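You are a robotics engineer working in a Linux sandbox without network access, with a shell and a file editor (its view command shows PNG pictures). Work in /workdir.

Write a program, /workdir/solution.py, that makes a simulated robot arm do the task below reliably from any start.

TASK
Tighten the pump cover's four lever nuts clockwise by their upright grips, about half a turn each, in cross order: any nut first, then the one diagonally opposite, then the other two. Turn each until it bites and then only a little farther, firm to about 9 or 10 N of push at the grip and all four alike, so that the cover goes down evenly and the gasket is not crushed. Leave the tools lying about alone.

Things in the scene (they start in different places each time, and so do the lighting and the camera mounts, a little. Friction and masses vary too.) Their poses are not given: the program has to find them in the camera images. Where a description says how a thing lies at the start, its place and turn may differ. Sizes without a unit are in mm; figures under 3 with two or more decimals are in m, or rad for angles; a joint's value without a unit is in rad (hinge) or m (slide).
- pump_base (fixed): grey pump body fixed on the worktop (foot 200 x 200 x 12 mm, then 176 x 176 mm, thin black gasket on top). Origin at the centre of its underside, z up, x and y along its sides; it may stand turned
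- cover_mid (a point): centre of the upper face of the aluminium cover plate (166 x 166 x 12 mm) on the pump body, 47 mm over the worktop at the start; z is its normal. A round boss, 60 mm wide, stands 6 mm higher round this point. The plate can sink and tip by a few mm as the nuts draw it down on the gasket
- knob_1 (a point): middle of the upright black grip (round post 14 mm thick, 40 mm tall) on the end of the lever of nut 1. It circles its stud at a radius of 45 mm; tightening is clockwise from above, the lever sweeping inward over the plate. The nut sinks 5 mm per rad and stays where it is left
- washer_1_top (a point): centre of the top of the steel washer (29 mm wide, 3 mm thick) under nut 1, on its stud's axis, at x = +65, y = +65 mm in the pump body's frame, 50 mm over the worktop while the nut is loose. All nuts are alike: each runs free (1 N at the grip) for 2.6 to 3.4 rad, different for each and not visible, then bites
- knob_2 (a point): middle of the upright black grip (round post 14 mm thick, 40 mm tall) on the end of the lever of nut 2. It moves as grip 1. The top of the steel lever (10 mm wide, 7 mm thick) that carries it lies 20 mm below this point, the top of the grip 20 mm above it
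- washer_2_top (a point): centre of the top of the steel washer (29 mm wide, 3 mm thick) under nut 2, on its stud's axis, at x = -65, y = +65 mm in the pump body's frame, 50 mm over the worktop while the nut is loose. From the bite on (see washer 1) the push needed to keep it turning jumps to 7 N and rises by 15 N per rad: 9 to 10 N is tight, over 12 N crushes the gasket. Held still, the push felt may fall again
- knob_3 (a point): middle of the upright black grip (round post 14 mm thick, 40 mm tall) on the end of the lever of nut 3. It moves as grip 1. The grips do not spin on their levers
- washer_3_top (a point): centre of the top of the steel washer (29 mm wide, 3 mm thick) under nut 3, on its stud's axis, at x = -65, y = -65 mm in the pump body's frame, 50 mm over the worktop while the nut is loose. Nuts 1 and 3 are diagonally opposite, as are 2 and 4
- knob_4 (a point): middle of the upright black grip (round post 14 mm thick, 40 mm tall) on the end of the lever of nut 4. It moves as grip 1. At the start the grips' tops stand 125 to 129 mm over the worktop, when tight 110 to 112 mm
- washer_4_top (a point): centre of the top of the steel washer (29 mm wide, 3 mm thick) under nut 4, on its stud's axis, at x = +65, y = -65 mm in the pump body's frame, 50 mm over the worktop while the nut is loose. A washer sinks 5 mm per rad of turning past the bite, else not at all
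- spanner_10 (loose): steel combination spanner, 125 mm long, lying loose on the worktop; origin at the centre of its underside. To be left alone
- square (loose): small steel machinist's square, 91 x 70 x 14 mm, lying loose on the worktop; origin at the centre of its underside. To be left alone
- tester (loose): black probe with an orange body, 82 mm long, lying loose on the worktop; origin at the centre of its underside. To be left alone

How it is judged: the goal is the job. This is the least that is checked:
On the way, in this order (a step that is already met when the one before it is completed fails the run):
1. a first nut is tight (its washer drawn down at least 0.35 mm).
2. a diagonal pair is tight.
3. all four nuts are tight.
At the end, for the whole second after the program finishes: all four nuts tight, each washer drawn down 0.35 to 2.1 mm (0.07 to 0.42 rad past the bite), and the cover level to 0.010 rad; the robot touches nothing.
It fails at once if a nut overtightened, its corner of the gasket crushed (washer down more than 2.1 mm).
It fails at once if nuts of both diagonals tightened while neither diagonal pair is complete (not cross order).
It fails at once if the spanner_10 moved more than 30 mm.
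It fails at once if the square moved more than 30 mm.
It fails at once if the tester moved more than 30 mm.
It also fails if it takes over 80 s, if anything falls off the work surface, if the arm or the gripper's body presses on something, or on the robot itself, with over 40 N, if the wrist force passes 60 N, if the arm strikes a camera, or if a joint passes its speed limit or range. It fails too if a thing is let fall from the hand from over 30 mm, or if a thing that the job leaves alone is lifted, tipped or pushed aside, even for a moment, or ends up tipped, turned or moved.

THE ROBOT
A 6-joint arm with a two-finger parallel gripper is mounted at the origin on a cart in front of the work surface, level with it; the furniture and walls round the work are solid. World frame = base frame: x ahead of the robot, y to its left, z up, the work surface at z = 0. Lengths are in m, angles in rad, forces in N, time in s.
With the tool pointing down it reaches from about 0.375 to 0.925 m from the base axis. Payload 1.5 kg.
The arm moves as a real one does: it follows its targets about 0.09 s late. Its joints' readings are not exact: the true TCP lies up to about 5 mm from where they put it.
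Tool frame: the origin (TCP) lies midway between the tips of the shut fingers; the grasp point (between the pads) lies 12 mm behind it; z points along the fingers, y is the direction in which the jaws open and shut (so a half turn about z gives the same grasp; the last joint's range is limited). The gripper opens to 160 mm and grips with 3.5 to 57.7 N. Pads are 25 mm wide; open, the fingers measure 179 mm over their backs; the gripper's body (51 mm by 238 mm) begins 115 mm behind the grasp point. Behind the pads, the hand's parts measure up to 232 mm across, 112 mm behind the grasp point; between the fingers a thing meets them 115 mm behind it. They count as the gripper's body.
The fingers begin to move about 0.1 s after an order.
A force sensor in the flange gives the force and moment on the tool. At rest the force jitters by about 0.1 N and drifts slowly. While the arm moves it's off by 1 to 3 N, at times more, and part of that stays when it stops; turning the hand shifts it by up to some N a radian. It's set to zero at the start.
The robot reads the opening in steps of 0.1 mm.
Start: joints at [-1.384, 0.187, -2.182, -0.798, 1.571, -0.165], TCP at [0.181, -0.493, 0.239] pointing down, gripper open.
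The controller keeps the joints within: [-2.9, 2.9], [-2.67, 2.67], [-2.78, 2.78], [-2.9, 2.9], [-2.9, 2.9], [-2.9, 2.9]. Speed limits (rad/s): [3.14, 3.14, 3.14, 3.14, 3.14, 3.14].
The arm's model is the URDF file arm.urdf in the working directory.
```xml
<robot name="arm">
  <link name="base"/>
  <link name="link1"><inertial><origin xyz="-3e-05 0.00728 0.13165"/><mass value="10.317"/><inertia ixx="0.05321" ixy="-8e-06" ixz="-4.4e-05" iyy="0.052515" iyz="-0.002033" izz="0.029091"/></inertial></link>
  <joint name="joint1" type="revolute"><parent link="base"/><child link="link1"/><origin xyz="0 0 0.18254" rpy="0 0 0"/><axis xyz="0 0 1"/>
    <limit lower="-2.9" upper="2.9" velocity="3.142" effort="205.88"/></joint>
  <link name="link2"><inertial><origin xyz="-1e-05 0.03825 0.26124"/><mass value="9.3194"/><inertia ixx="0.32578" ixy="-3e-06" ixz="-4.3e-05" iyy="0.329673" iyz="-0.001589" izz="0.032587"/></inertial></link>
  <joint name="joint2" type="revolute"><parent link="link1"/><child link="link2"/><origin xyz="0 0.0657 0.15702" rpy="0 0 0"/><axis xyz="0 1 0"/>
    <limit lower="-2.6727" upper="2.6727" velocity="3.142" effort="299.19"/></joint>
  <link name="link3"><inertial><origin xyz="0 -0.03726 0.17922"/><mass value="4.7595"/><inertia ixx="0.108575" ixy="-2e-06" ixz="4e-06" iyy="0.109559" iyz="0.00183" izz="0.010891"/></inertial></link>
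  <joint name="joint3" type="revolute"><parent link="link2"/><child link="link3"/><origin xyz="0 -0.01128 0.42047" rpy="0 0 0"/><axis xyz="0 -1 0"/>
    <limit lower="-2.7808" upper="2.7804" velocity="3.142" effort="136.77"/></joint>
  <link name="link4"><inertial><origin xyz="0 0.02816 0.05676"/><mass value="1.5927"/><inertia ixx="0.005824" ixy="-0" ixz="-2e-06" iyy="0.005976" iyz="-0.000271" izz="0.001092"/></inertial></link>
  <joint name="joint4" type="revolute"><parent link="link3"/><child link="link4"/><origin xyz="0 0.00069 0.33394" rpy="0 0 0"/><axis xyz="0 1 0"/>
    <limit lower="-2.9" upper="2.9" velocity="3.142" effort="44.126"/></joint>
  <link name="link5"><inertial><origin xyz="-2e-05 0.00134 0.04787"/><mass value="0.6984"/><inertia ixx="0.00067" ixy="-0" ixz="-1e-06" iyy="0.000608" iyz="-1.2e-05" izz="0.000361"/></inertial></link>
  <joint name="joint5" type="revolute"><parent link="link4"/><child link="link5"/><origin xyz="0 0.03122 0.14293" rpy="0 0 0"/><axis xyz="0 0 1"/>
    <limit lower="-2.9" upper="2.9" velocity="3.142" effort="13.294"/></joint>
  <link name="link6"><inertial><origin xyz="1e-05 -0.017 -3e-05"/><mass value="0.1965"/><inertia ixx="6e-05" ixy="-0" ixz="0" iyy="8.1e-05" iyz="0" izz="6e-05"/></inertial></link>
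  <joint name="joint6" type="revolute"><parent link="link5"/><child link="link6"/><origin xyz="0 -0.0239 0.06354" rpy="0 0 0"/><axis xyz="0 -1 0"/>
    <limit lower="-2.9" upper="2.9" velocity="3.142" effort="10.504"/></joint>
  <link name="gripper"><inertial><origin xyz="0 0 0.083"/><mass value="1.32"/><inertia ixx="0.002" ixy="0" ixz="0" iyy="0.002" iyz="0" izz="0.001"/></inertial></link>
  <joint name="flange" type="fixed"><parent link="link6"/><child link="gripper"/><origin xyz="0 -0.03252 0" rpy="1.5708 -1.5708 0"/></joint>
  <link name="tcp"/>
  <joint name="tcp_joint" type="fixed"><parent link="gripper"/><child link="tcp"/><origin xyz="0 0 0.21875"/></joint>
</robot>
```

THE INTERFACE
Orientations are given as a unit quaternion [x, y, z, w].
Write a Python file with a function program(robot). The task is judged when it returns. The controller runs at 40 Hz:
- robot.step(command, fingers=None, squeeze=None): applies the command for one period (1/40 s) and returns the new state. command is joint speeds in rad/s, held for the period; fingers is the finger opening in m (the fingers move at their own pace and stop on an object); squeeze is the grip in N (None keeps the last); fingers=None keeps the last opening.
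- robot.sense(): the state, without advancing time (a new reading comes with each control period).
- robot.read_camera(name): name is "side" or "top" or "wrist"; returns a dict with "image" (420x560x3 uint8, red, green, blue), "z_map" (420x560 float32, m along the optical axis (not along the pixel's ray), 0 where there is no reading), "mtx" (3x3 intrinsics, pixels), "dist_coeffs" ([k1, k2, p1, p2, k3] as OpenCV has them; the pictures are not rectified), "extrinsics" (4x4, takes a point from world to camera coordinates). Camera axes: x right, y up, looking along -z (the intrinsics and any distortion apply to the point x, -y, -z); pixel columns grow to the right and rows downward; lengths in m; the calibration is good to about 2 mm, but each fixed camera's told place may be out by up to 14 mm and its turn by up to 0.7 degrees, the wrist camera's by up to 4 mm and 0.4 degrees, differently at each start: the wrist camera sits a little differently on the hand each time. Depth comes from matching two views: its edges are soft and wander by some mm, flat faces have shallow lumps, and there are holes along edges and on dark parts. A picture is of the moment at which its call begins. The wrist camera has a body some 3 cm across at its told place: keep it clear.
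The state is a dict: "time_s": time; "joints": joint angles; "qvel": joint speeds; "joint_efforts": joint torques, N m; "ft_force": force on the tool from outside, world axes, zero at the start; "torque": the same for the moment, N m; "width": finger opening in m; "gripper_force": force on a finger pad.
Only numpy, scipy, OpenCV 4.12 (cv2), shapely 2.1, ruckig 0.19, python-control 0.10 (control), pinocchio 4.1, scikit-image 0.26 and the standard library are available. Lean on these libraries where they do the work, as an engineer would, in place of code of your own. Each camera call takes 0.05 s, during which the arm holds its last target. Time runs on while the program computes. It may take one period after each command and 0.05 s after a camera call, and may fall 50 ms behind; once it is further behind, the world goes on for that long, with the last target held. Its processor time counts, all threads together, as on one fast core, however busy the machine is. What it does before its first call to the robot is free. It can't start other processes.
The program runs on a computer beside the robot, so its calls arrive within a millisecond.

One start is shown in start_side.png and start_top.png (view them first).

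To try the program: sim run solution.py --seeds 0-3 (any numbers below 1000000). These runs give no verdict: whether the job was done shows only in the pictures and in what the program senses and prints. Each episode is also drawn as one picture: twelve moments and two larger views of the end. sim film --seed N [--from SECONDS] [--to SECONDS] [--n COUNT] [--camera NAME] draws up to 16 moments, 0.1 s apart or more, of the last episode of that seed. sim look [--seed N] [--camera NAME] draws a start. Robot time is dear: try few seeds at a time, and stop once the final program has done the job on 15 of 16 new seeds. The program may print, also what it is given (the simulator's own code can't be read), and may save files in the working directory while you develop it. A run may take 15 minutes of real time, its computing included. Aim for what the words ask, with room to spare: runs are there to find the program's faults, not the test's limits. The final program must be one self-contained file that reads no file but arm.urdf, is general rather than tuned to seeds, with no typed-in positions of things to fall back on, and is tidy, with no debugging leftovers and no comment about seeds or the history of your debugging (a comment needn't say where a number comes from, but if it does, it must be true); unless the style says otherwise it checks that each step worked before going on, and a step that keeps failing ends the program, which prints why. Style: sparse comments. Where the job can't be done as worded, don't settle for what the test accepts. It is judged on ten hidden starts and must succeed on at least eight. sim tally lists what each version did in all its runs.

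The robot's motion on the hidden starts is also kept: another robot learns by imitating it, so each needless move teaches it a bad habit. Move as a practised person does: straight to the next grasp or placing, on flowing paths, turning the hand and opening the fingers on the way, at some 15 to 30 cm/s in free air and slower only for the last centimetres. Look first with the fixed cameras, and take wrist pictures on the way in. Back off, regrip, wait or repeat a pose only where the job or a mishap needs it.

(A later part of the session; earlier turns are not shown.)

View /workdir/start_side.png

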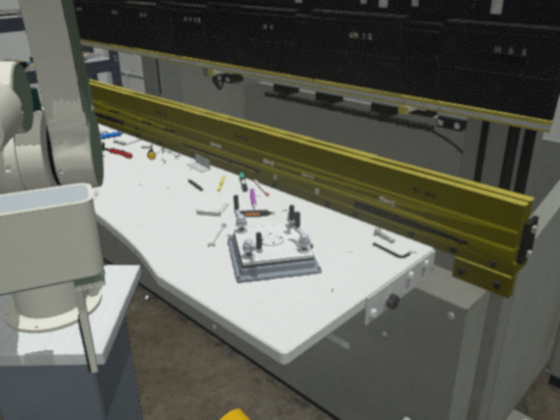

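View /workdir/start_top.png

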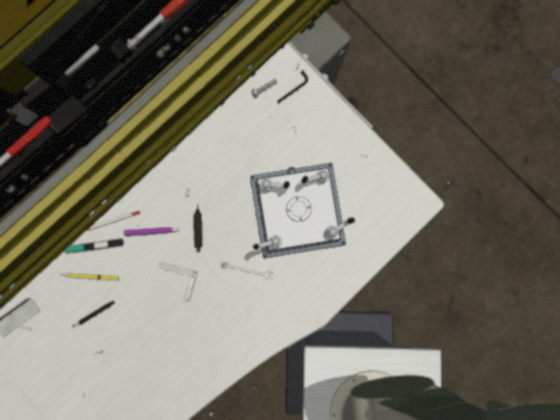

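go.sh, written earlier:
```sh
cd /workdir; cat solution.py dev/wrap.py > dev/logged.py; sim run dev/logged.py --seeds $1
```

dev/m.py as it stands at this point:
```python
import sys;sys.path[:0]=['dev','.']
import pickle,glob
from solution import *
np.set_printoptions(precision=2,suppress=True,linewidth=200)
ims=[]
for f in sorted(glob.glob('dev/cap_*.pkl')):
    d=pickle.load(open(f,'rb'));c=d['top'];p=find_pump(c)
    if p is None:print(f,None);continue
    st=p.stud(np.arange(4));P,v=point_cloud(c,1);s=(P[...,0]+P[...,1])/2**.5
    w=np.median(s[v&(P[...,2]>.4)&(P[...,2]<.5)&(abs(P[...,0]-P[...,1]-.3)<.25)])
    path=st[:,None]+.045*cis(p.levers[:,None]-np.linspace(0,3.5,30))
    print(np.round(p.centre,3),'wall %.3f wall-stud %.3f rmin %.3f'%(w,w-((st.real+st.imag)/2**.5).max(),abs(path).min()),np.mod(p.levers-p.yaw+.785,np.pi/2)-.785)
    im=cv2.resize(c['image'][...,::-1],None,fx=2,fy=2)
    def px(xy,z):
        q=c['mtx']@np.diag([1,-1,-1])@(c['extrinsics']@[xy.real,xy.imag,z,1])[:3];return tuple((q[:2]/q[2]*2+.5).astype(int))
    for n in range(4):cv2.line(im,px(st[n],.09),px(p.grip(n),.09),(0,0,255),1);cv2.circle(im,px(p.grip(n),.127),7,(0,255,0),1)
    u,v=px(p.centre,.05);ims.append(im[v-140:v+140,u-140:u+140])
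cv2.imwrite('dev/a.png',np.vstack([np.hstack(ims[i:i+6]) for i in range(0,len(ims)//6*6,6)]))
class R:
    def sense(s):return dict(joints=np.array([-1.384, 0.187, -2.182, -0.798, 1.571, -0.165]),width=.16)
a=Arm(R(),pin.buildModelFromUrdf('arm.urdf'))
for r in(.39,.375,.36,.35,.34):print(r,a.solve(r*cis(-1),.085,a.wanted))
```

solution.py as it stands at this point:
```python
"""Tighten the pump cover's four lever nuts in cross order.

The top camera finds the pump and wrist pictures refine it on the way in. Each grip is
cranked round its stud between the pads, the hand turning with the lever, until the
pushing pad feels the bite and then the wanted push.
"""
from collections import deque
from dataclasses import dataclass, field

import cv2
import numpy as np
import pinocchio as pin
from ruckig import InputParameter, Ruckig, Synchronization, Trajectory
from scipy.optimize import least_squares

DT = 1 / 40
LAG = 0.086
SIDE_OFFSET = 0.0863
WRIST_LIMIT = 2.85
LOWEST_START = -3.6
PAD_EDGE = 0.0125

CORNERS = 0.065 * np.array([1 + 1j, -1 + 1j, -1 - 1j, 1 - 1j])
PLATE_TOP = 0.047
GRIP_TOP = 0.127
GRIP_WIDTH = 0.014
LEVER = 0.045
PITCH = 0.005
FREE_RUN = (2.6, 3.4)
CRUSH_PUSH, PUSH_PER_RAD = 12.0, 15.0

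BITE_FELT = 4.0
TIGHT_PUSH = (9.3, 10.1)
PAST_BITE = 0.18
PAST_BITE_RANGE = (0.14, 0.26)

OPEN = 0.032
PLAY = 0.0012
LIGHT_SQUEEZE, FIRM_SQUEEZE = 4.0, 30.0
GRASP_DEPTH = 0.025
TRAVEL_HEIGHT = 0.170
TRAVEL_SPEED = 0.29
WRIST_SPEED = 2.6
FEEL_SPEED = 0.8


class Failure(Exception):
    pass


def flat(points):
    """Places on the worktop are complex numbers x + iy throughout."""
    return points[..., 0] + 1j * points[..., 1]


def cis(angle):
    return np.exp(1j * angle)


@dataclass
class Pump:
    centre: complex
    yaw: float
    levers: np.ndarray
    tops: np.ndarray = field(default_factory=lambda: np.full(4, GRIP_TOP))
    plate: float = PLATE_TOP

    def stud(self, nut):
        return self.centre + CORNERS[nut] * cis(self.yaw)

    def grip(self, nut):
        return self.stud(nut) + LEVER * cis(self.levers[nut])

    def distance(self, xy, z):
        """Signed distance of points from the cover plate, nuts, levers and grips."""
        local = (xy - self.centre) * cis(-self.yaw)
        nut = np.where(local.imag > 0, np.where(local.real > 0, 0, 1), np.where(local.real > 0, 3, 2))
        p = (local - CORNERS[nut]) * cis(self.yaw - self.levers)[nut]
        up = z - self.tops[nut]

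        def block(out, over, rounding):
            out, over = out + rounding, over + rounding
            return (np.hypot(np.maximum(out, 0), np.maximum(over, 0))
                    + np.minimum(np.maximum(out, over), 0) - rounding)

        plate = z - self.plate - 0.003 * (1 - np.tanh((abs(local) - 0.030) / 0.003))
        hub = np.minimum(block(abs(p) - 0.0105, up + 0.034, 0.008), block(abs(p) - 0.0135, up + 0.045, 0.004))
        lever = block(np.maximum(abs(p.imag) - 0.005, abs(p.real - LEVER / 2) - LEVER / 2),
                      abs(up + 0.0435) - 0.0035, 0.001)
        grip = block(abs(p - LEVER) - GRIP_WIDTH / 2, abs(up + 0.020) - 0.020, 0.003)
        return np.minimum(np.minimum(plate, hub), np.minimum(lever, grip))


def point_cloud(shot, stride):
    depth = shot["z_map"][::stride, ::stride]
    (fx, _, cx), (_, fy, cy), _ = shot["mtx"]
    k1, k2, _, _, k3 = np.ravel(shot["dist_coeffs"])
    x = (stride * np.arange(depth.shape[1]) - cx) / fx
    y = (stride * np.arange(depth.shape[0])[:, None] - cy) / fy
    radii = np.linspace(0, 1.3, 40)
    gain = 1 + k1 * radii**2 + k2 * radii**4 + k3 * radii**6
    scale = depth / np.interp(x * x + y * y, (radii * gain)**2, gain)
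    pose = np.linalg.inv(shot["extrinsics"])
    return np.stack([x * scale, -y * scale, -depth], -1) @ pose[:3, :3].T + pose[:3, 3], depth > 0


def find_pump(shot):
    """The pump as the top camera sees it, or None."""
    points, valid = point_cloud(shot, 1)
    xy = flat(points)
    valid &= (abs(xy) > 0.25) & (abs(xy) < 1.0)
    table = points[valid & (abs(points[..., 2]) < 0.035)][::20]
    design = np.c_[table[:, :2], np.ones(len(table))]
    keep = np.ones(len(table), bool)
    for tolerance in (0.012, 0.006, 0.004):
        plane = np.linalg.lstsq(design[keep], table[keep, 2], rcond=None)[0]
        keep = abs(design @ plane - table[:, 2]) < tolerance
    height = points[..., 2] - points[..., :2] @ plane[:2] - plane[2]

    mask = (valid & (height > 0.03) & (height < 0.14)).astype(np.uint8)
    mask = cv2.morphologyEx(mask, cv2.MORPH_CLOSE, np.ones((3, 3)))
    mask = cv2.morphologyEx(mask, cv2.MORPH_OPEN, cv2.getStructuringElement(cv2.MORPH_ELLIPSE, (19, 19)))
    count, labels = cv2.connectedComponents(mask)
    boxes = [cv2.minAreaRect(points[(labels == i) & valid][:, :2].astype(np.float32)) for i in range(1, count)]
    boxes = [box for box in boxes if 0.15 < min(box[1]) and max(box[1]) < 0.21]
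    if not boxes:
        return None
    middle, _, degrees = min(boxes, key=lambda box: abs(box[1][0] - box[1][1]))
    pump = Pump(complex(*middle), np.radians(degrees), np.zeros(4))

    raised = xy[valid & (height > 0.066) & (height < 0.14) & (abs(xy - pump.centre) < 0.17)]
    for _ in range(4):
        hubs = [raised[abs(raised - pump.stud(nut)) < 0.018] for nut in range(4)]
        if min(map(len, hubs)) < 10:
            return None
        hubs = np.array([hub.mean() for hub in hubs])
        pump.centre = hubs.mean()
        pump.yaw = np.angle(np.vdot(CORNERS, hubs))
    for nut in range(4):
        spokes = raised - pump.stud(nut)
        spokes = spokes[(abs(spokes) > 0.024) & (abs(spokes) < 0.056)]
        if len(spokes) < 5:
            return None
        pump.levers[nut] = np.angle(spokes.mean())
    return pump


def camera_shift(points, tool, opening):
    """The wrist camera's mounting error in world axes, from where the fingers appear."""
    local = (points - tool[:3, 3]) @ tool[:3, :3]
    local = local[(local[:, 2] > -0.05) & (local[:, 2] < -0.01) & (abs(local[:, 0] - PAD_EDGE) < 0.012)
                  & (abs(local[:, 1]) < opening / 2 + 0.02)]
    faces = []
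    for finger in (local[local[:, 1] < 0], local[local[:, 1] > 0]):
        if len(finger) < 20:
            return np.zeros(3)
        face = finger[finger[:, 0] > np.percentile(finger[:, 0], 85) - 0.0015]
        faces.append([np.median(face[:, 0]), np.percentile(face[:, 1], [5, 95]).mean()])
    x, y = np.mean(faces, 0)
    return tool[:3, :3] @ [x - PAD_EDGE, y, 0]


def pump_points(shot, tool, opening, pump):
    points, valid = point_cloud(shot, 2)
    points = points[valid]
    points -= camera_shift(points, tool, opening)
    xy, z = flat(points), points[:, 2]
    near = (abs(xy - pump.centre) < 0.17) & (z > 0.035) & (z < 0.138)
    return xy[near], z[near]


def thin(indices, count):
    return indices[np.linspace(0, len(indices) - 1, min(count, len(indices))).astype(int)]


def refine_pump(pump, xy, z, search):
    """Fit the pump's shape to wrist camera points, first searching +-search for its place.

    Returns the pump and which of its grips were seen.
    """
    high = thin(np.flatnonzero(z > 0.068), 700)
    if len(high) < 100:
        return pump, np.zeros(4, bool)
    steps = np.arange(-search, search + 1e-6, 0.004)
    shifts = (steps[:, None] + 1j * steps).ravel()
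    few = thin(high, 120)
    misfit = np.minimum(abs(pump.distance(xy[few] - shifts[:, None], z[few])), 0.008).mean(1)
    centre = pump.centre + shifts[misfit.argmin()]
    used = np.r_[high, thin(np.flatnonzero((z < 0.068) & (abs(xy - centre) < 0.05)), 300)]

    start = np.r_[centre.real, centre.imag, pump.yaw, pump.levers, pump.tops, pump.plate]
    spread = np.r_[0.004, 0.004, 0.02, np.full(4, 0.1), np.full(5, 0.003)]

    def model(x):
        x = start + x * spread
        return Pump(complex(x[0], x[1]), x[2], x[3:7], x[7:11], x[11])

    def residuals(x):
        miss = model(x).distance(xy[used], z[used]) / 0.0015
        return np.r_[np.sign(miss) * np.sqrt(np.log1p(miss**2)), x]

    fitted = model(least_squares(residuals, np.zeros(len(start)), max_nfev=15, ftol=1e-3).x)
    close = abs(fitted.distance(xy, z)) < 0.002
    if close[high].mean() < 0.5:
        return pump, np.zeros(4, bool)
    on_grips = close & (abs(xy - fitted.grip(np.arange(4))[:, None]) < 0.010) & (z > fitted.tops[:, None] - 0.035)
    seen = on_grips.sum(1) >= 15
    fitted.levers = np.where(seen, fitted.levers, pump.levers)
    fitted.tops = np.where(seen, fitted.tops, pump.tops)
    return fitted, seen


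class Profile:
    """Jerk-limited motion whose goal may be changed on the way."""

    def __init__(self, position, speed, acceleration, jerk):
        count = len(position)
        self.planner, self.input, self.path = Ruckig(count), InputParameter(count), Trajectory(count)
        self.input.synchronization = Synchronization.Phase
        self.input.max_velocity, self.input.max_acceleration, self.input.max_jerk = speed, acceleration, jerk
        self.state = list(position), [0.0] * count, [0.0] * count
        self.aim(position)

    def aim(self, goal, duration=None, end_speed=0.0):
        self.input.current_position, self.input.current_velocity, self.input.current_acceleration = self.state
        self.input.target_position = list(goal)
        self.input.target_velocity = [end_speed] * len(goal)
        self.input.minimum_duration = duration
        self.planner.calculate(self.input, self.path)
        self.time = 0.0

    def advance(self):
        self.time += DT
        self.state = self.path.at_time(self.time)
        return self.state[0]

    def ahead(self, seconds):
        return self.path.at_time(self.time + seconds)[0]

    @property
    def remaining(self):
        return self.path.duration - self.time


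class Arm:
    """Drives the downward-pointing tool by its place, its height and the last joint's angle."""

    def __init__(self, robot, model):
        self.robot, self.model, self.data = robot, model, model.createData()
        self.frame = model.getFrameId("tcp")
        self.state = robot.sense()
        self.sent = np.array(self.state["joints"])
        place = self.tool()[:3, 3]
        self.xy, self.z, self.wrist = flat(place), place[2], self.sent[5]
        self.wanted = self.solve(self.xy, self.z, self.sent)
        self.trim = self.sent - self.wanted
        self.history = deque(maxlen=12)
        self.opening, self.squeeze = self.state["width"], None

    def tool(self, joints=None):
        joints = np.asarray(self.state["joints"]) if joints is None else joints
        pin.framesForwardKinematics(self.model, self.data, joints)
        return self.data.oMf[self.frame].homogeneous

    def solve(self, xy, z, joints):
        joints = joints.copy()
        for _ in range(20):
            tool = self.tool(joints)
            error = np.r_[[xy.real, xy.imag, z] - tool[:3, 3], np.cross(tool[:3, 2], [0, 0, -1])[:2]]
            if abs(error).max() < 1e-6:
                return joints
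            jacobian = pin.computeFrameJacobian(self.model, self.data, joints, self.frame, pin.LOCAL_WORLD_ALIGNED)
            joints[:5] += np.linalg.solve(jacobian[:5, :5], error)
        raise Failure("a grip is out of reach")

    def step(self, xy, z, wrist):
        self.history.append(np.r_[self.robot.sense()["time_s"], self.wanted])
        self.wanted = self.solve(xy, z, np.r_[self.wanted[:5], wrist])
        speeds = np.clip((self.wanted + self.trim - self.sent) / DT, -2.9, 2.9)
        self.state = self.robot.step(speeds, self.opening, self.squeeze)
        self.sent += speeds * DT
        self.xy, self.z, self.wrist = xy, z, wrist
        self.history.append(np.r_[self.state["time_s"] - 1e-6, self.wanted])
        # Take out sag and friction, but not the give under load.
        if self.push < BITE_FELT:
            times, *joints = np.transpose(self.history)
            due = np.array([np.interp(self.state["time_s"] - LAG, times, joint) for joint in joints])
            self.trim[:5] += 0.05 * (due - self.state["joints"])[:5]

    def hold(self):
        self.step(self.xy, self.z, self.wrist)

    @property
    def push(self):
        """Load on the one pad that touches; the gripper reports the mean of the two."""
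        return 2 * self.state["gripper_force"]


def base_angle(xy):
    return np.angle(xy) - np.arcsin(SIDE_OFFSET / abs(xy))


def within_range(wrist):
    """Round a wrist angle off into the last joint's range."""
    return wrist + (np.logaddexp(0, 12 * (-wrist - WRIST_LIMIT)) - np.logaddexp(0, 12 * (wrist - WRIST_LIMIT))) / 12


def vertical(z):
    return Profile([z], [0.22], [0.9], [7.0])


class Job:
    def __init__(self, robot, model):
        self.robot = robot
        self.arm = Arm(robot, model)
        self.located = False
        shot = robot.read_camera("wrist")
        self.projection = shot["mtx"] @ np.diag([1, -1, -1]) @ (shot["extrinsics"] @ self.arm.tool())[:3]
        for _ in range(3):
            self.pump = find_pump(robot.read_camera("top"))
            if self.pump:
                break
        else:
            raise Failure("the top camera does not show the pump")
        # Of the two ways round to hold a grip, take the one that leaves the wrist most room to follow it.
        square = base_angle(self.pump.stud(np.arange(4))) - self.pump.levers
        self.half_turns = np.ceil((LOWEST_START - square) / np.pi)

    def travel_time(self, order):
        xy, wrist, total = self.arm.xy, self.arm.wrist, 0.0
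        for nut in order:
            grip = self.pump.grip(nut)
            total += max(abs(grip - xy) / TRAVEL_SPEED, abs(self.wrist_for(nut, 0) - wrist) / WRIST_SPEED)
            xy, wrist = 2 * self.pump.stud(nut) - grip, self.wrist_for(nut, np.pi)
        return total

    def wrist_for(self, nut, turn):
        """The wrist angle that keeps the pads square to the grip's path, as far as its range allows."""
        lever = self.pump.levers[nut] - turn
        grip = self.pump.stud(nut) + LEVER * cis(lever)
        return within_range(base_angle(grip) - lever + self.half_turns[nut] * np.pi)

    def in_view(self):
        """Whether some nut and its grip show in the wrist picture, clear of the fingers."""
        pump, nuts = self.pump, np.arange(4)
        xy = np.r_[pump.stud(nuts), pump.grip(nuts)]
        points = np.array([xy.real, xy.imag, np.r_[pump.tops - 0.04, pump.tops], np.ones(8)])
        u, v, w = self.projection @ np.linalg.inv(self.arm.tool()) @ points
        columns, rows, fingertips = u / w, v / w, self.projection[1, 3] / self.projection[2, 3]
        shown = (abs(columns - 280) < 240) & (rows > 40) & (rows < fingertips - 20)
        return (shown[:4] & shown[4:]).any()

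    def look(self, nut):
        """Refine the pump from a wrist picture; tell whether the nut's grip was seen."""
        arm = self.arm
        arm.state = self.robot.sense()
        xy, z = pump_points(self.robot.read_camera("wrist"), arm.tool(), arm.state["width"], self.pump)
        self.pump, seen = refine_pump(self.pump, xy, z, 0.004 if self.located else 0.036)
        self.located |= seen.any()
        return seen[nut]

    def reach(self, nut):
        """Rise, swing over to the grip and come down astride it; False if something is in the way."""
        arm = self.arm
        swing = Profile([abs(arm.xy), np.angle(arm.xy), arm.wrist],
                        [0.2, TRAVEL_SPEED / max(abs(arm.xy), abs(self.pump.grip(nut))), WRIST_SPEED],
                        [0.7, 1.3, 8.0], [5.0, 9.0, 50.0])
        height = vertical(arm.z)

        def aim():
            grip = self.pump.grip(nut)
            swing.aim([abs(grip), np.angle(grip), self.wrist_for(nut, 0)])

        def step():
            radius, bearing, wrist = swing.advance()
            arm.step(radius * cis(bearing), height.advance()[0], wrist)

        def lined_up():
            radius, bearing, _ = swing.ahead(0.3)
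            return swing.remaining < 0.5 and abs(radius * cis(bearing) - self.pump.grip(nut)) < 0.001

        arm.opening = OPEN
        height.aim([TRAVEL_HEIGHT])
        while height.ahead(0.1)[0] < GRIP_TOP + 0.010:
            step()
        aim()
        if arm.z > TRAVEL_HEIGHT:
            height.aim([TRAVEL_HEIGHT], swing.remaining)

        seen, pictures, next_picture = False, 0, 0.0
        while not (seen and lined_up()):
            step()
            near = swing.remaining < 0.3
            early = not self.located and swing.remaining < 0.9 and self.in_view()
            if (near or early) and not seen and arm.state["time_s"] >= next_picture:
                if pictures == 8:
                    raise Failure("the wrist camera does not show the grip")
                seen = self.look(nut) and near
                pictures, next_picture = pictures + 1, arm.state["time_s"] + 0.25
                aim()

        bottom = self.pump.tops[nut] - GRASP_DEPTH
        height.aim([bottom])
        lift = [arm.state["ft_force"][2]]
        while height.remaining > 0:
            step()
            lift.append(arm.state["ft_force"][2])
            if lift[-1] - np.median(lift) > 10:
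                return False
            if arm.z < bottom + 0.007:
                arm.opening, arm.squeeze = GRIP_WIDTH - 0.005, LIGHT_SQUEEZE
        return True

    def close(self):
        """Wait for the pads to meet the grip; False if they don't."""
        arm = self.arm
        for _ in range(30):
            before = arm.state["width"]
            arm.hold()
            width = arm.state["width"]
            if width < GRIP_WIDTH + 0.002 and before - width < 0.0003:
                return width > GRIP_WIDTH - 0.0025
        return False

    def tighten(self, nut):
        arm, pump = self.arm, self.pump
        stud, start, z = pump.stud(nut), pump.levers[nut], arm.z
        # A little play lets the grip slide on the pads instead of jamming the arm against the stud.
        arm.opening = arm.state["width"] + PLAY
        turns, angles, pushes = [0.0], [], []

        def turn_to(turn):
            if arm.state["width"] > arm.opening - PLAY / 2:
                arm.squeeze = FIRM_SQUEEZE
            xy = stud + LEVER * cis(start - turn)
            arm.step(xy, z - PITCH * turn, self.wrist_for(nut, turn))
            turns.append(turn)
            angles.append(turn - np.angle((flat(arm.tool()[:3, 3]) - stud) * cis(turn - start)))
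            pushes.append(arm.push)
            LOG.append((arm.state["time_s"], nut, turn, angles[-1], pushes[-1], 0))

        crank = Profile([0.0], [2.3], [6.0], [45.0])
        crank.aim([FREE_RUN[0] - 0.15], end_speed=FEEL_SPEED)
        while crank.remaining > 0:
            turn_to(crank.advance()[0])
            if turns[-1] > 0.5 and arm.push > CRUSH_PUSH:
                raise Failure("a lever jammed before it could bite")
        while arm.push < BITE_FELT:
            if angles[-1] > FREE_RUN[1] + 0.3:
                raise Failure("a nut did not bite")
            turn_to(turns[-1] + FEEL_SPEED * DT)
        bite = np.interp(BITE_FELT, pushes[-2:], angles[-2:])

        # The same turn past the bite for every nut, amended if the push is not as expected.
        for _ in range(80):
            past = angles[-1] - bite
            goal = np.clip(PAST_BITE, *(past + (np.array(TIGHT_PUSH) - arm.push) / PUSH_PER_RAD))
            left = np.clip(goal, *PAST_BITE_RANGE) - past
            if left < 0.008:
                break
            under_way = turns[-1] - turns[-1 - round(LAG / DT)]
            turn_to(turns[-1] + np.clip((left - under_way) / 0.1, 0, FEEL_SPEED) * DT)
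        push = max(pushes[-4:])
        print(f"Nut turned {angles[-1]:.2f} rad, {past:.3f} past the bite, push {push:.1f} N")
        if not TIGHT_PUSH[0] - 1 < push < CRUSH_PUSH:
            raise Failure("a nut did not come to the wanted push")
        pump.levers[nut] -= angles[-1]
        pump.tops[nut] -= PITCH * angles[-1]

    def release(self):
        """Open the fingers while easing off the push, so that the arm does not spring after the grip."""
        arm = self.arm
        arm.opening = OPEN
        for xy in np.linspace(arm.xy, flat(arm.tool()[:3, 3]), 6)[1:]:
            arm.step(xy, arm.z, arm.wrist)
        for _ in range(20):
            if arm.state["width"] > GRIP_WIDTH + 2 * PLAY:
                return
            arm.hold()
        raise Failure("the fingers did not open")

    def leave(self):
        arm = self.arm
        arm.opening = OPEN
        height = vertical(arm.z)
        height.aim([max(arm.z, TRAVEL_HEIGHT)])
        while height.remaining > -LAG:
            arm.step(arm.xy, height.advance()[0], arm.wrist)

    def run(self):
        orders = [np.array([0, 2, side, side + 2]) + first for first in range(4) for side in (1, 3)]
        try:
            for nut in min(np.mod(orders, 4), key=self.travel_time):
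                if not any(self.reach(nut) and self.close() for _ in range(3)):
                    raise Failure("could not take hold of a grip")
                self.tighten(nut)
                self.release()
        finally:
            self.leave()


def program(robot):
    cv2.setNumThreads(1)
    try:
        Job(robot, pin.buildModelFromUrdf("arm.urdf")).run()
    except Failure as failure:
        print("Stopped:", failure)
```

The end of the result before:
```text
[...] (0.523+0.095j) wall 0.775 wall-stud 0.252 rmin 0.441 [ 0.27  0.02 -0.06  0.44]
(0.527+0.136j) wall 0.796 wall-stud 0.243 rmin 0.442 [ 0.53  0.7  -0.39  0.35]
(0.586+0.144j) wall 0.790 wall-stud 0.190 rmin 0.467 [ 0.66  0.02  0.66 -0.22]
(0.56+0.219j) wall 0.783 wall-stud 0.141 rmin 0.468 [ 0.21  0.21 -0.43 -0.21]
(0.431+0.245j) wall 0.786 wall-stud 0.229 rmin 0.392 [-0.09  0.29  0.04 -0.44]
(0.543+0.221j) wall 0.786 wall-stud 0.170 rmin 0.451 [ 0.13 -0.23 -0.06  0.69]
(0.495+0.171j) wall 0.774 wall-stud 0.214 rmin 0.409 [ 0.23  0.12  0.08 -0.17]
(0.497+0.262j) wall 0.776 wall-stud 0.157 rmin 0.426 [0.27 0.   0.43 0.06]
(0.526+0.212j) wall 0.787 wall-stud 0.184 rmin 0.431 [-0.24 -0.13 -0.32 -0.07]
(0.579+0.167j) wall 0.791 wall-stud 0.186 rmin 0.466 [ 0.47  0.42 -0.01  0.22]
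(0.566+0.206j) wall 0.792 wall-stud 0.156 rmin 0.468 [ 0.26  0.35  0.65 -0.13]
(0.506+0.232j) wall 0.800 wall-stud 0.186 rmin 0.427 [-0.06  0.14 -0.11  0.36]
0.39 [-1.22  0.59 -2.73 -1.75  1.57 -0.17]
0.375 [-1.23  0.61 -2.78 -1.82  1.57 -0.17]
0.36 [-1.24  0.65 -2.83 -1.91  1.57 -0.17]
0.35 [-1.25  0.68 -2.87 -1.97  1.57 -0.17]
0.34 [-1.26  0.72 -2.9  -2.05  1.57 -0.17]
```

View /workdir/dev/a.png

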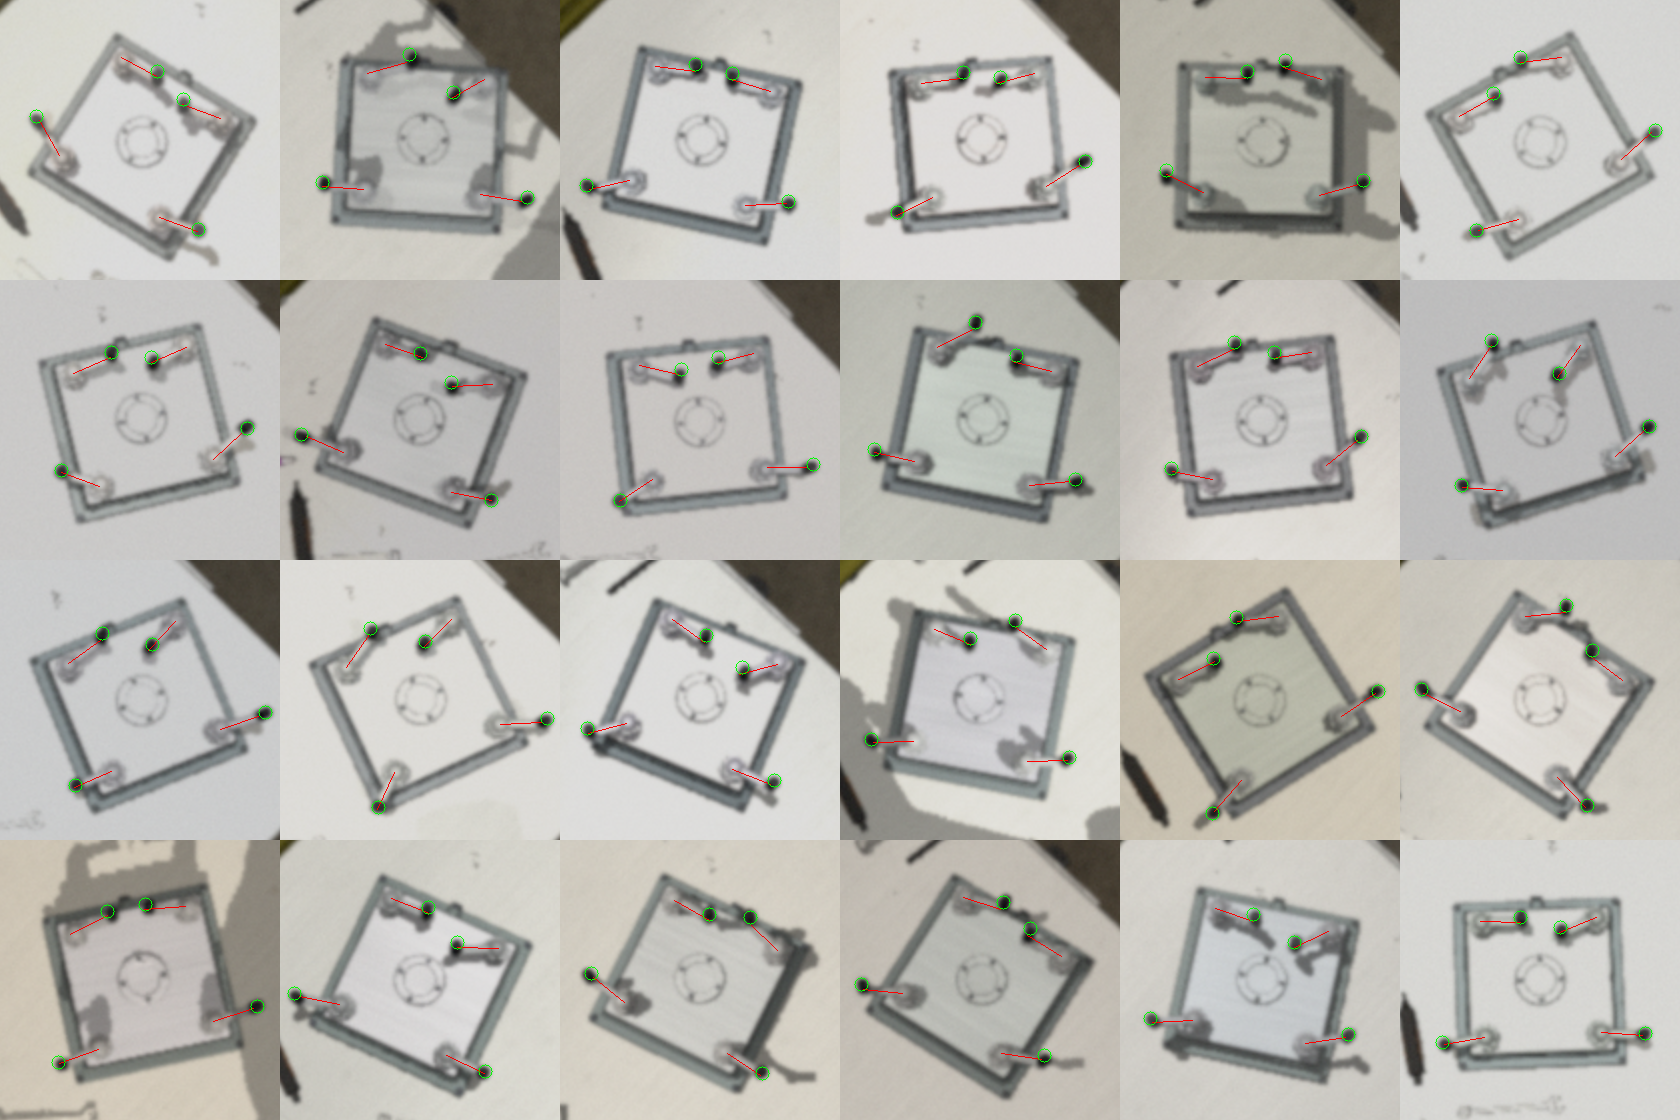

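```bash
cd /workdir; python - <<'E'
s=open('solution.py').read()
s=s.replace('''        joints = joints.copy()
        for _ in range(20):''','''        joints = joints.copy()
        # Close to the base the tool leans a little, to keep the elbow off its stop.
        lean = -3.0 * soft_plus(INNER_REACH - abs(xy), 0.003) * xy / abs(xy)
        axis = [lean.real, lean.imag, -1]
        for _ in range(20):''').replace("np.cross(tool[:3, 2], [0, 0, -1])","np.cross(tool[:3, 2], axis)")
s=s.replace("return wrist + (np.logaddexp(0, 12 * (-wrist - WRIST_LIMIT)) - np.logaddexp(0, 12 * (wrist - WRIST_LIMIT))) / 12","return wrist + soft_plus(-wrist - WRIST_LIMIT, 0.08) - soft_plus(wrist - WRIST_LIMIT, 0.08)")
s=s.replace("@dataclass",'''def soft_plus(x, width):
    return width * np.logaddexp(0, x / width)


@dataclass''')
s=s.replace("WRIST_LIMIT = 2.85\n","INNER_REACH = 0.388\nWRIST_LIMIT = 2.85\n").replace("TRAVEL_HEIGHT = 0.170\n","TRAVEL_HEIGHT = 0.165\nPARK_HEIGHT = 0.132\n")
s=s.replace("max(arm.z, TRAVEL_HEIGHT)","max(arm.z, PARK_HEIGHT)")
s=s.replace('''def find_pump(shot):
    """The pump as the top camera sees it, or None."""
    points, valid = point_cloud(shot, 1)
    xy = flat(points)
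    valid &= (abs(xy) > 0.25) & (abs(xy) < 1.0)''','''def find_pump(points, valid):
    """The pump in the top camera's points, or None."""
    xy = flat(points)
    valid = valid & (abs(xy) > 0.25) & (abs(xy) < 1.0)''')
s=s.replace('''            self.pump = find_pump(robot.read_camera("top"))
''','''            points, valid = point_cloud(robot.read_camera("top"), 1)
            self.pump = find_pump(points, valid)
''')
s=s.replace('''        # Of the two ways round''','''        self.walls = flat(points[valid & (points[..., 2] > 0.2) & (points[..., 2] < 0.5)])
        # Of the two ways round''')
s=s.replace('''    def wrist_for(self''','''    def plan_order(self):
        """The quickest cross order that ends at the most hemmed-in nut, where the wide hand must not swing back."""
        last = min(range(4), key=lambda nut: np.sort(np.r_[abs(self.walls - self.pump.stud(nut)), np.ones(50)])[49])
        return min(((last + np.array(order)) % 4 for order in ([1, 3, 2, 0], [3, 1, 2, 0])), key=self.travel_time)

    def wrist_for(self''')
s=s.replace('''        orders = [np.array([0, 2, side, side + 2]) + first for first in range(4) for side in (1, 3)]
''','').replace("min(np.mod(orders, 4), key=self.travel_time)","self.plan_order()")
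open('solution.py','w').write(s)
E
cat > dev/m.py <<'E'
import sys;sys.path[:0]=['dev','.']
import pickle,glob,os
from solution import *
np.set_printoptions(precision=2,suppress=True,linewidth=200)
M=pin.buildModelFromUrdf('arm.urdf')
for i,f in enumerate(sorted(glob.glob('dev/cap_*.pkl'),key=os.path.getmtime)):
    d=pickle.load(open(f,'rb'))
    class R:
        def sense(s):return d['s']
        def read_camera(s,n):return d[n]
    j=Job(R(),M);p=j.pump;st=p.stud(np.arange(4));o=j.plan_order()
    print(96+i,f,np.round(p.centre,3),((st.real+st.imag)/2**.5)[o],np.array([np.sort(abs(j.walls-s))[49] for s in st[o]]),(base_angle(st)-p.levers+np.pi*j.half_turns)[o])
for r in(.41,.39,.375,.36,.35):print(r,j.arm.solve(r*cis(-1),.085,j.arm.wanted))
E
python dev/m.py
```

```text
96 dev/cap_234240.pkl (0.568+0.175j) [0.54 0.52 0.43 0.62] [0.25 0.26 0.34 0.16] [-1.67 -1.07 -2.21 -1.76]
97 dev/cap_252874.pkl (0.526+0.212j) [0.57 0.48 0.44 0.6 ] [0.22 0.31 0.32 0.19] [-3.6  -0.7  -0.74 -0.78]
98 dev/cap_249601.pkl (0.543+0.221j) [0.49 0.59 0.46 0.62] [0.3  0.19 0.32 0.17] [-0.83 -0.71 -0.5  -1.43]
99 dev/cap_249269.pkl (0.431+0.245j) [0.43 0.53 0.4  0.56] [0.28 0.26 0.29 0.23] [-1.94 -1.42 -1.99 -1.54]
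100 dev/cap_209004.pkl (0.542+0.112j) [0.47 0.45 0.37 0.55] [0.31 0.33 0.34 0.22] [-1.89 -1.89 -2.27 -1.57]
101 dev/cap_189251.pkl (0.492+0.242j) [0.57 0.47 0.44 0.6 ] [0.2  0.3  0.32 0.17] [-3.22 -1.1  -0.91 -0.78]
102 dev/cap_273535.pkl (0.566+0.206j) [0.53 0.57 0.46 0.64] [0.27 0.22 0.34 0.16] [-1.92 -1.24 -1.55 -0.96]
103 dev/cap_242529.pkl (0.527+0.136j) [0.43 0.51 0.39 0.55] [0.32 0.29 0.35 0.24] [-2.52 -2.32 -1.69 -2.3 ]
104 dev/cap_285379.pkl (0.506+0.232j) [0.52 0.52 0.43 0.61] [0.28 0.28 0.31 0.18] [-1.79 -1.28 -1.28 -1.17]
105 dev/cap_252534.pkl (0.497+0.262j) [0.5  0.58 0.45 0.62] [0.28 0.2  0.32 0.16] [-1.38 -0.9  -0.79 -0.84]
106 dev/cap_237950.pkl (0.463+0.163j) [0.47 0.42 0.35 0.53] [0.31 0.29 0.29 0.24] [-2.44 -1.16 -2.31 -2.24]
107 dev/cap_197045.pkl (0.565+0.079j) [0.45 0.46 0.36 0.55] [0.34 0.31 0.35 0.23] [-2.23 -1.4  -1.56 -1.78]
108 dev/cap_206770.pkl (0.525+0.249j) [0.53 0.57 0.46 0.64] [0.24 0.2  0.31 0.13] [-1.15 -1.36 -1.39 -1.13]
109 dev/cap_226374.pkl (0.516+0.112j) [0.43 0.46 0.35 0.53] [0.36 0.32 0.3  0.24] [-1.43 -1.16 -1.76 -1.95]
110 dev/cap_213437.pkl (0.533+0.151j) [0.48 0.48 0.39 0.58] [0.29 0.28 0.35 0.19] [-1.28 -0.88 -1.86 -1.36]
111 dev/cap_251361.pkl (0.495+0.171j) [0.49 0.45 0.38 0.56] [0.28 0.32 0.31 0.21] [-1.54 -1.59 -1.84 -1.72]
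112 dev/cap_272561.pkl (0.579+0.167j) [0.48 0.58 0.45 0.61] [0.32 0.21 0.34 0.19] [-1.01 -1.18 -1.3  -1.08]
113 dev/cap_224156.pkl (0.55+0.125j) [0.49 0.47 0.39 0.57] [0.31 0.33 0.34 0.22] [-1.87 -1.99 -1.66 -1.19]
114 dev/cap_218901.pkl (0.51+0.134j) [0.48 0.43 0.37 0.54] [0.29 0.33 0.34 0.22] [-1.99 -1.03 -2.41 -1.76]
115 dev/cap_240127.pkl (0.523+0.095j) [0.47 0.4  0.35 0.52] [0.31 0.32 0.35 0.25] [-2.43 -1.86 -2.04 -2.05]
116 dev/cap_247531.pkl (0.56+0.219j) [0.54 0.57 0.46 0.64] [0.25 0.22 0.32 0.14] [-0.89 -1.24 -1.47 -0.91]
117 dev/cap_215869.pkl (0.463+0.237j) [0.45 0.54 0.42 0.57] [0.3  0.24 0.32 0.21] [-1.45 -1.48 -2.16 -1.66]
118 dev/cap_219710.pkl (0.459+0.312j) [0.51 0.58 0.46 0.63] [0.26 0.2  0.31 0.15] [-1.35 -0.58 -0.95 -0.8 ]
119 dev/cap_244026.pkl (0.586+0.144j) [0.48 0.56 0.43 0.6 ] [0.32 0.23 0.36 0.19] [-1.84 -1.54 -1.1  -0.78]
0.41 [-1.21  0.58 -2.67 -1.67  1.57 -0.17]
0.39 [-1.22  0.59 -2.73 -1.74  1.57 -0.17]
0.375 [-1.23  0.55 -2.74 -1.68  1.56 -0.17]
0.36 [-1.23  0.5  -2.74 -1.59  1.55 -0.17]
0.35 [-1.23  0.47 -2.74 -1.53  1.55 -0.17]
```

```bash
cd /workdir; bash dev/go.sh 2,106,108,116 | tee dev/out; python dev/pl.py $(grep -oP 'key \K\d+' dev/out)
```

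View /workdir/dev/b.png

```text
seed 2: ran (25.02 s)
  peaks (forces smoothed over 0.04 s; joint_speed as a share of its limit): {'wrist_N': 12.37, 'joint_speed': 0.83}
  printed:
    Nut turned 3.17 rad, 0.173 past the bite, push 9.6 N
    Nut turned 2.96 rad, 0.172 past the bite, push 9.8 N
    Nut turned 2.88 rad, 0.173 past the bite, push 9.6 N
    Nut turned 3.31 rad, 0.173 past the bite, push 9.3 N
    key 252874 shots [0.0, 0.05, 3.55, 4.2, 8.97, 14.15, 19.12]
seed 106: ran (26.27 s, 0.05 s of it while the program computed)
  peaks (forces smoothed over 0.04 s; joint_speed as a share of its limit): {'wrist_N': 12.97, 'joint_speed': 0.83}
  printed:
    Nut turned 3.44 rad, 0.133 past the bite, push 10.0 N
    Nut turned 3.38 rad, 0.172 past the bite, push 9.9 N
    Nut turned 3.29 rad, 0.173 past the bite, push 9.8 N
    Nut turned 3.61 rad, 0.173 past the bite, push 9.7 N
    key 197045 shots [0.0, 0.05, 2.5, 3.15, 8.5, 14.43, 20.15]
seed 108: ran (25.77 s, 0.05 s of it while the program computed)
  peaks (forces smoothed over 0.04 s; joint_speed as a share of its limit): {'wrist_N': 13.03, 'joint_speed': 0.83}
  printed:
    Nut turned 2.83 rad, 0.134 past the bite, push 10.4 N
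    Nut turned 3.08 rad, 0.157 past the bite, push 10.0 N
    Nut turned 3.52 rad, 0.173 past the bite, push 9.8 N
    Nut turned 3.55 rad, 0.166 past the bite, push 10.0 N
    key 226374 shots [0.0, 0.05, 2.6, 3.17, 7.83, 13.38, 19.6]
seed 116: ran (25.37 s, 0.05 s of it while the program computed)
  peaks (forces smoothed over 0.04 s; joint_speed as a share of its limit): {'wrist_N': 13.07, 'joint_speed': 0.83}
  printed:
    Nut turned 3.06 rad, 0.137 past the bite, push 10.0 N
    Nut turned 2.86 rad, 0.132 past the bite, push 10.3 N
    Nut turned 3.44 rad, 0.167 past the bite, push 10.0 N
    Nut turned 3.01 rad, 0.164 past the bite, push 10.0 N
    key 215869 shots [0.0, 0.1, 3.27, 3.88, 9.03, 14.12, 19.9]
seed 2 drawn, picture: /workdir/pics/film_37_2.png
seed 106 drawn, picture: /workdir/pics/film_37_106.png
seed 108 drawn, picture: /workdir/pics/film_37_108.png
seed 116 drawn, picture: /workdir/pics/film_37_116.png
4 run
252874 wall gap 0.046 qmax [1.38 0.78 2.62 1.56 1.58 2.85]
197045 wall gap 0.089 qmax [1.38 0.75 2.52 1.47 1.58 2.14]
226374 wall gap 0.103 qmax [1.38 0.7  2.69 1.65 1.58 2.05]
215869 wall gap 0.082 qmax [1.38 0.69 2.63 1.6  1.57 2.29]
```

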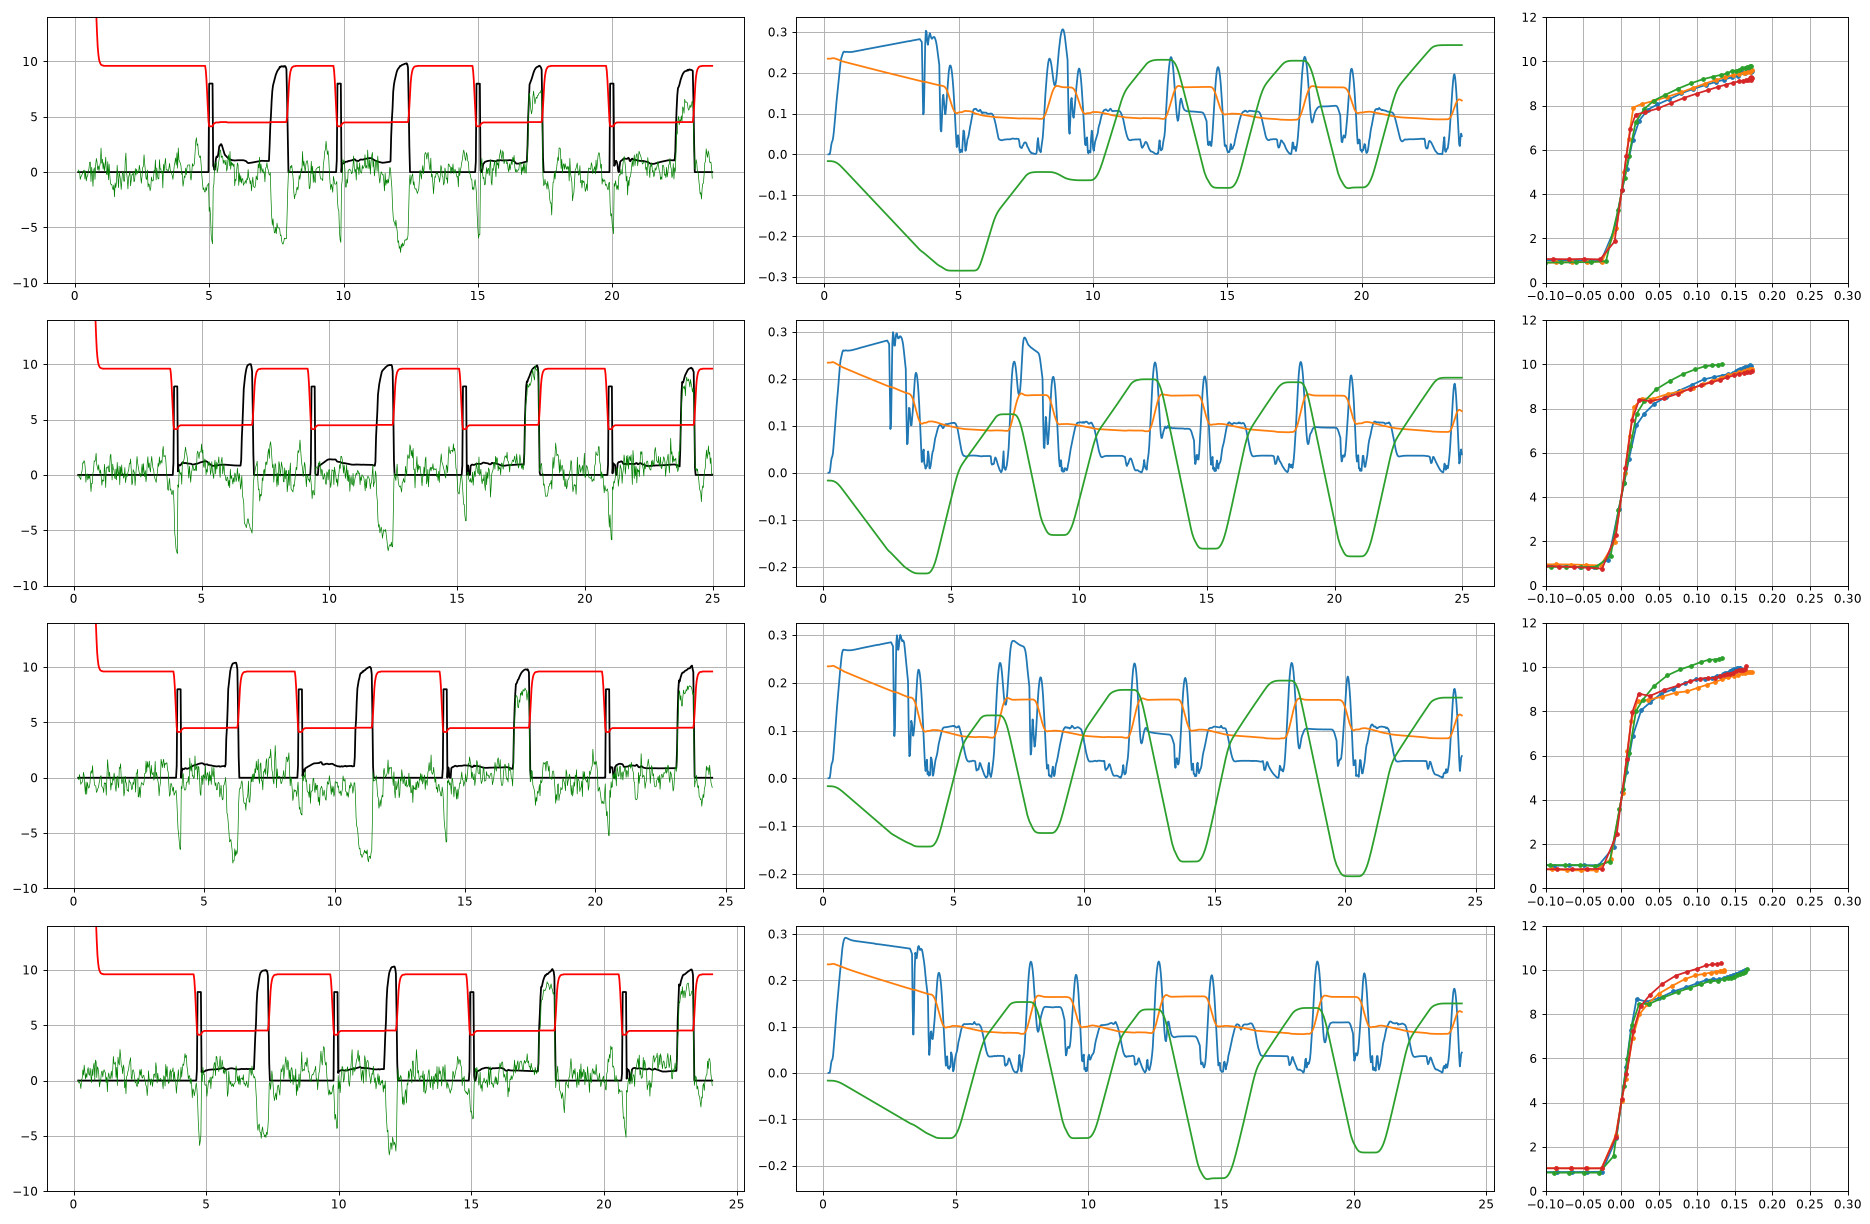

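```bash
cd /workdir; cat > dev/gauge.py <<'E'

def _gauge(job):
    arm=job.arm;g=job.gpose
    def mv(xy,z,w):
        p=Profile([abs(arm.xy),np.angle(arm.xy),arm.z,arm.wrist],[.2,.5,.2,2],[.6,1,.6,5],[4,8,4,30]);p.aim([abs(xy),np.angle(xy),z,w])
        while p.remaining>0:
            a=p.advance();arm.step(a[0]*cis(a[1]),a[2],a[3])
    arm.opening=.16
    mv(g,.15,base_angle(g))
    for _ in range(30):arm.hold()
    out=[]
    for _ in range(8):
        P,v=point_cloud(job.robot.read_camera('wrist'),2);P=P[v];l=(flat(P)-job.gp[0])*cis(-job.gp[1]);out.append(np.c_[l.real,l.imag,P[:,2]])
    arm.opening=OPEN;mv(g,.165,arm.wrist)
    return np.vstack(out)
def _grid(P):
    i=np.floor(P[:,:2]/.01).astype(int)+20;k=(i>=0).all(1)&(i<40).all(1);i=i[k,0]*40+i[k,1];z=P[k,2]
    n=np.bincount(i,minlength=1600);m=np.bincount(i,z,1600)/np.maximum(n,1);s=np.sqrt(abs(np.bincount(i,z*z,1600)/np.maximum(n,1)-m*m))
    return np.where((n>40)&(s<.0012),m,np.nan)
_run=Job.run
def _r(job):
    job.gpose=job.pump.centre-.06;job.gp=(job.pump.centre,job.pump.yaw)
    a=_grid(_gauge(job));_run(job)
    job.arm.opening=OPEN
    p=Profile([job.arm.xy.real,job.arm.xy.imag,job.arm.z],[.2]*3,[.6]*3,[4]*3);p.aim([job.pump.centre.real,job.pump.centre.imag,.15])
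    while p.remaining>0:
        x=p.advance();job.arm.step(complex(x[0],x[1]),x[2],job.arm.wrist)
    b=_grid(_gauge(job))
    X=np.c_[(np.arange(1600)//40-19.5)*.01,(np.arange(1600)%40-19.5)*.01,np.ones(1600)];d=b-a;ok=abs(d)<.004
    t=ok&(abs(a)<.008);c=ok&(abs(a-.049)<.008)
    ft=np.linalg.lstsq(X[t],d[t],rcond=None)[0];fc=np.linalg.lstsq(X[c],d[c],rcond=None)[0]
    print('GAUGE cells',t.sum(),c.sum(),'table',(ft*1e3).round(2),'cover-table: tilt mrad, sink mm',((fc-ft)*1e3).round(2))
Job.run=_r
E
cat solution.py dev/wrap.py dev/gauge.py > dev/gauged.py; sim run dev/gauged.py --seeds 107,109,117 | tee dev/out;  python dev/pl.py $(grep -oP 'key \K\d+' dev/out)
```

```text
seed 107: ran (32.52 s, 0.07 s of it while the program computed)
  peaks (forces smoothed over 0.04 s; joint_speed as a share of its limit): {'wrist_N': 13.28, 'joint_speed': 0.83}
  printed:
    Nut turned 2.87 rad, 0.146 past the bite, push 10.0 N
    Nut turned 3.35 rad, 0.133 past the bite, push 10.6 N
    Nut turned 3.19 rad, 0.137 past the bite, push 10.0 N
    Nut turned 3.38 rad, 0.137 past the bite, push 10.0 N
    GAUGE cells 511 127 table [ 0.02  0.01 -0.  ] cover-table: tilt mrad, sink mm [-0.06 -0.24 -0.57]
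    key 237950 shots [0.0, 0.05, 4.67, 4.72, 4.78, 4.83, 4.88, 4.92, 4.97, 5.03, 5.65, 6.3, 11.75, 17.35, 22.77, 30.25, 30.3, 30.35, 30.4, 30.45, 30.5, 30.55, 30.6]
seed 109: ran (32.83 s, 0.06 s of it while the program computed)
  peaks (forces smoothed over 0.04 s; joint_speed as a share of its limit): {'wrist_N': 12.03, 'joint_speed': 0.83}
  printed:
    Nut turned 3.53 rad, 0.172 past the bite, push 9.6 N
    Nut turned 2.98 rad, 0.173 past the bite, push 9.9 N
    Nut turned 3.05 rad, 0.174 past the bite, push 9.2 N
    Nut turned 3.17 rad, 0.178 past the bite, push 9.2 N
    GAUGE cells 460 121 table [ 0.   -0.03 -0.  ] cover-table: tilt mrad, sink mm [ 0.24  0.04 -0.74]
    key 206770 shots [0.0, 0.05, 4.9, 4.95, 5.0, 5.05, 5.1, 5.15, 5.2, 5.25, 5.97, 6.65, 12.57, 17.82, 22.95, 30.57, 30.62, 30.68, 30.73, 30.77, 30.82, 30.88, 30.93]
seed 117: ran (32.32 s)
  peaks (forces smoothed over 0.04 s; joint_speed as a share of its limit): {'wrist_N': 12.82, 'joint_speed': 0.83}
  printed:
    Nut turned 3.50 rad, 0.172 past the bite, push 9.8 N
    Nut turned 2.98 rad, 0.170 past the bite, push 10.0 N
    Nut turned 3.01 rad, 0.172 past the bite, push 9.8 N
    Nut turned 2.88 rad, 0.172 past the bite, push 9.5 N
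    GAUGE cells 456 125 table [ 0.03 -0.01  0.  ] cover-table: tilt mrad, sink mm [ 0.16 -0.23 -0.73]
    key 247531 shots [0.0, 0.05, 4.75, 4.8, 4.85, 4.9, 4.95, 5.0, 5.05, 5.1, 5.8, 6.47, 12.35, 17.88, 22.9, 30.12, 30.18, 30.23, 30.27, 30.32, 30.38, 30.43, 30.48]
seed 107 drawn, picture: /workdir/pics/film_40_107.png
seed 109 drawn, picture: /workdir/pics/film_40_109.png
seed 117 drawn, picture: /workdir/pics/film_40_117.png
3 run
237950 wall gap 0.112 qmax [1.38 0.66 2.73 1.72 1.58 2.36]
206770 wall gap -0.014 qmax [1.38 0.81 2.51 1.46 1.58 2.22]
247531 wall gap -0.002 qmax [1.38 0.83 2.47 1.44 1.58 2.2 ]
```

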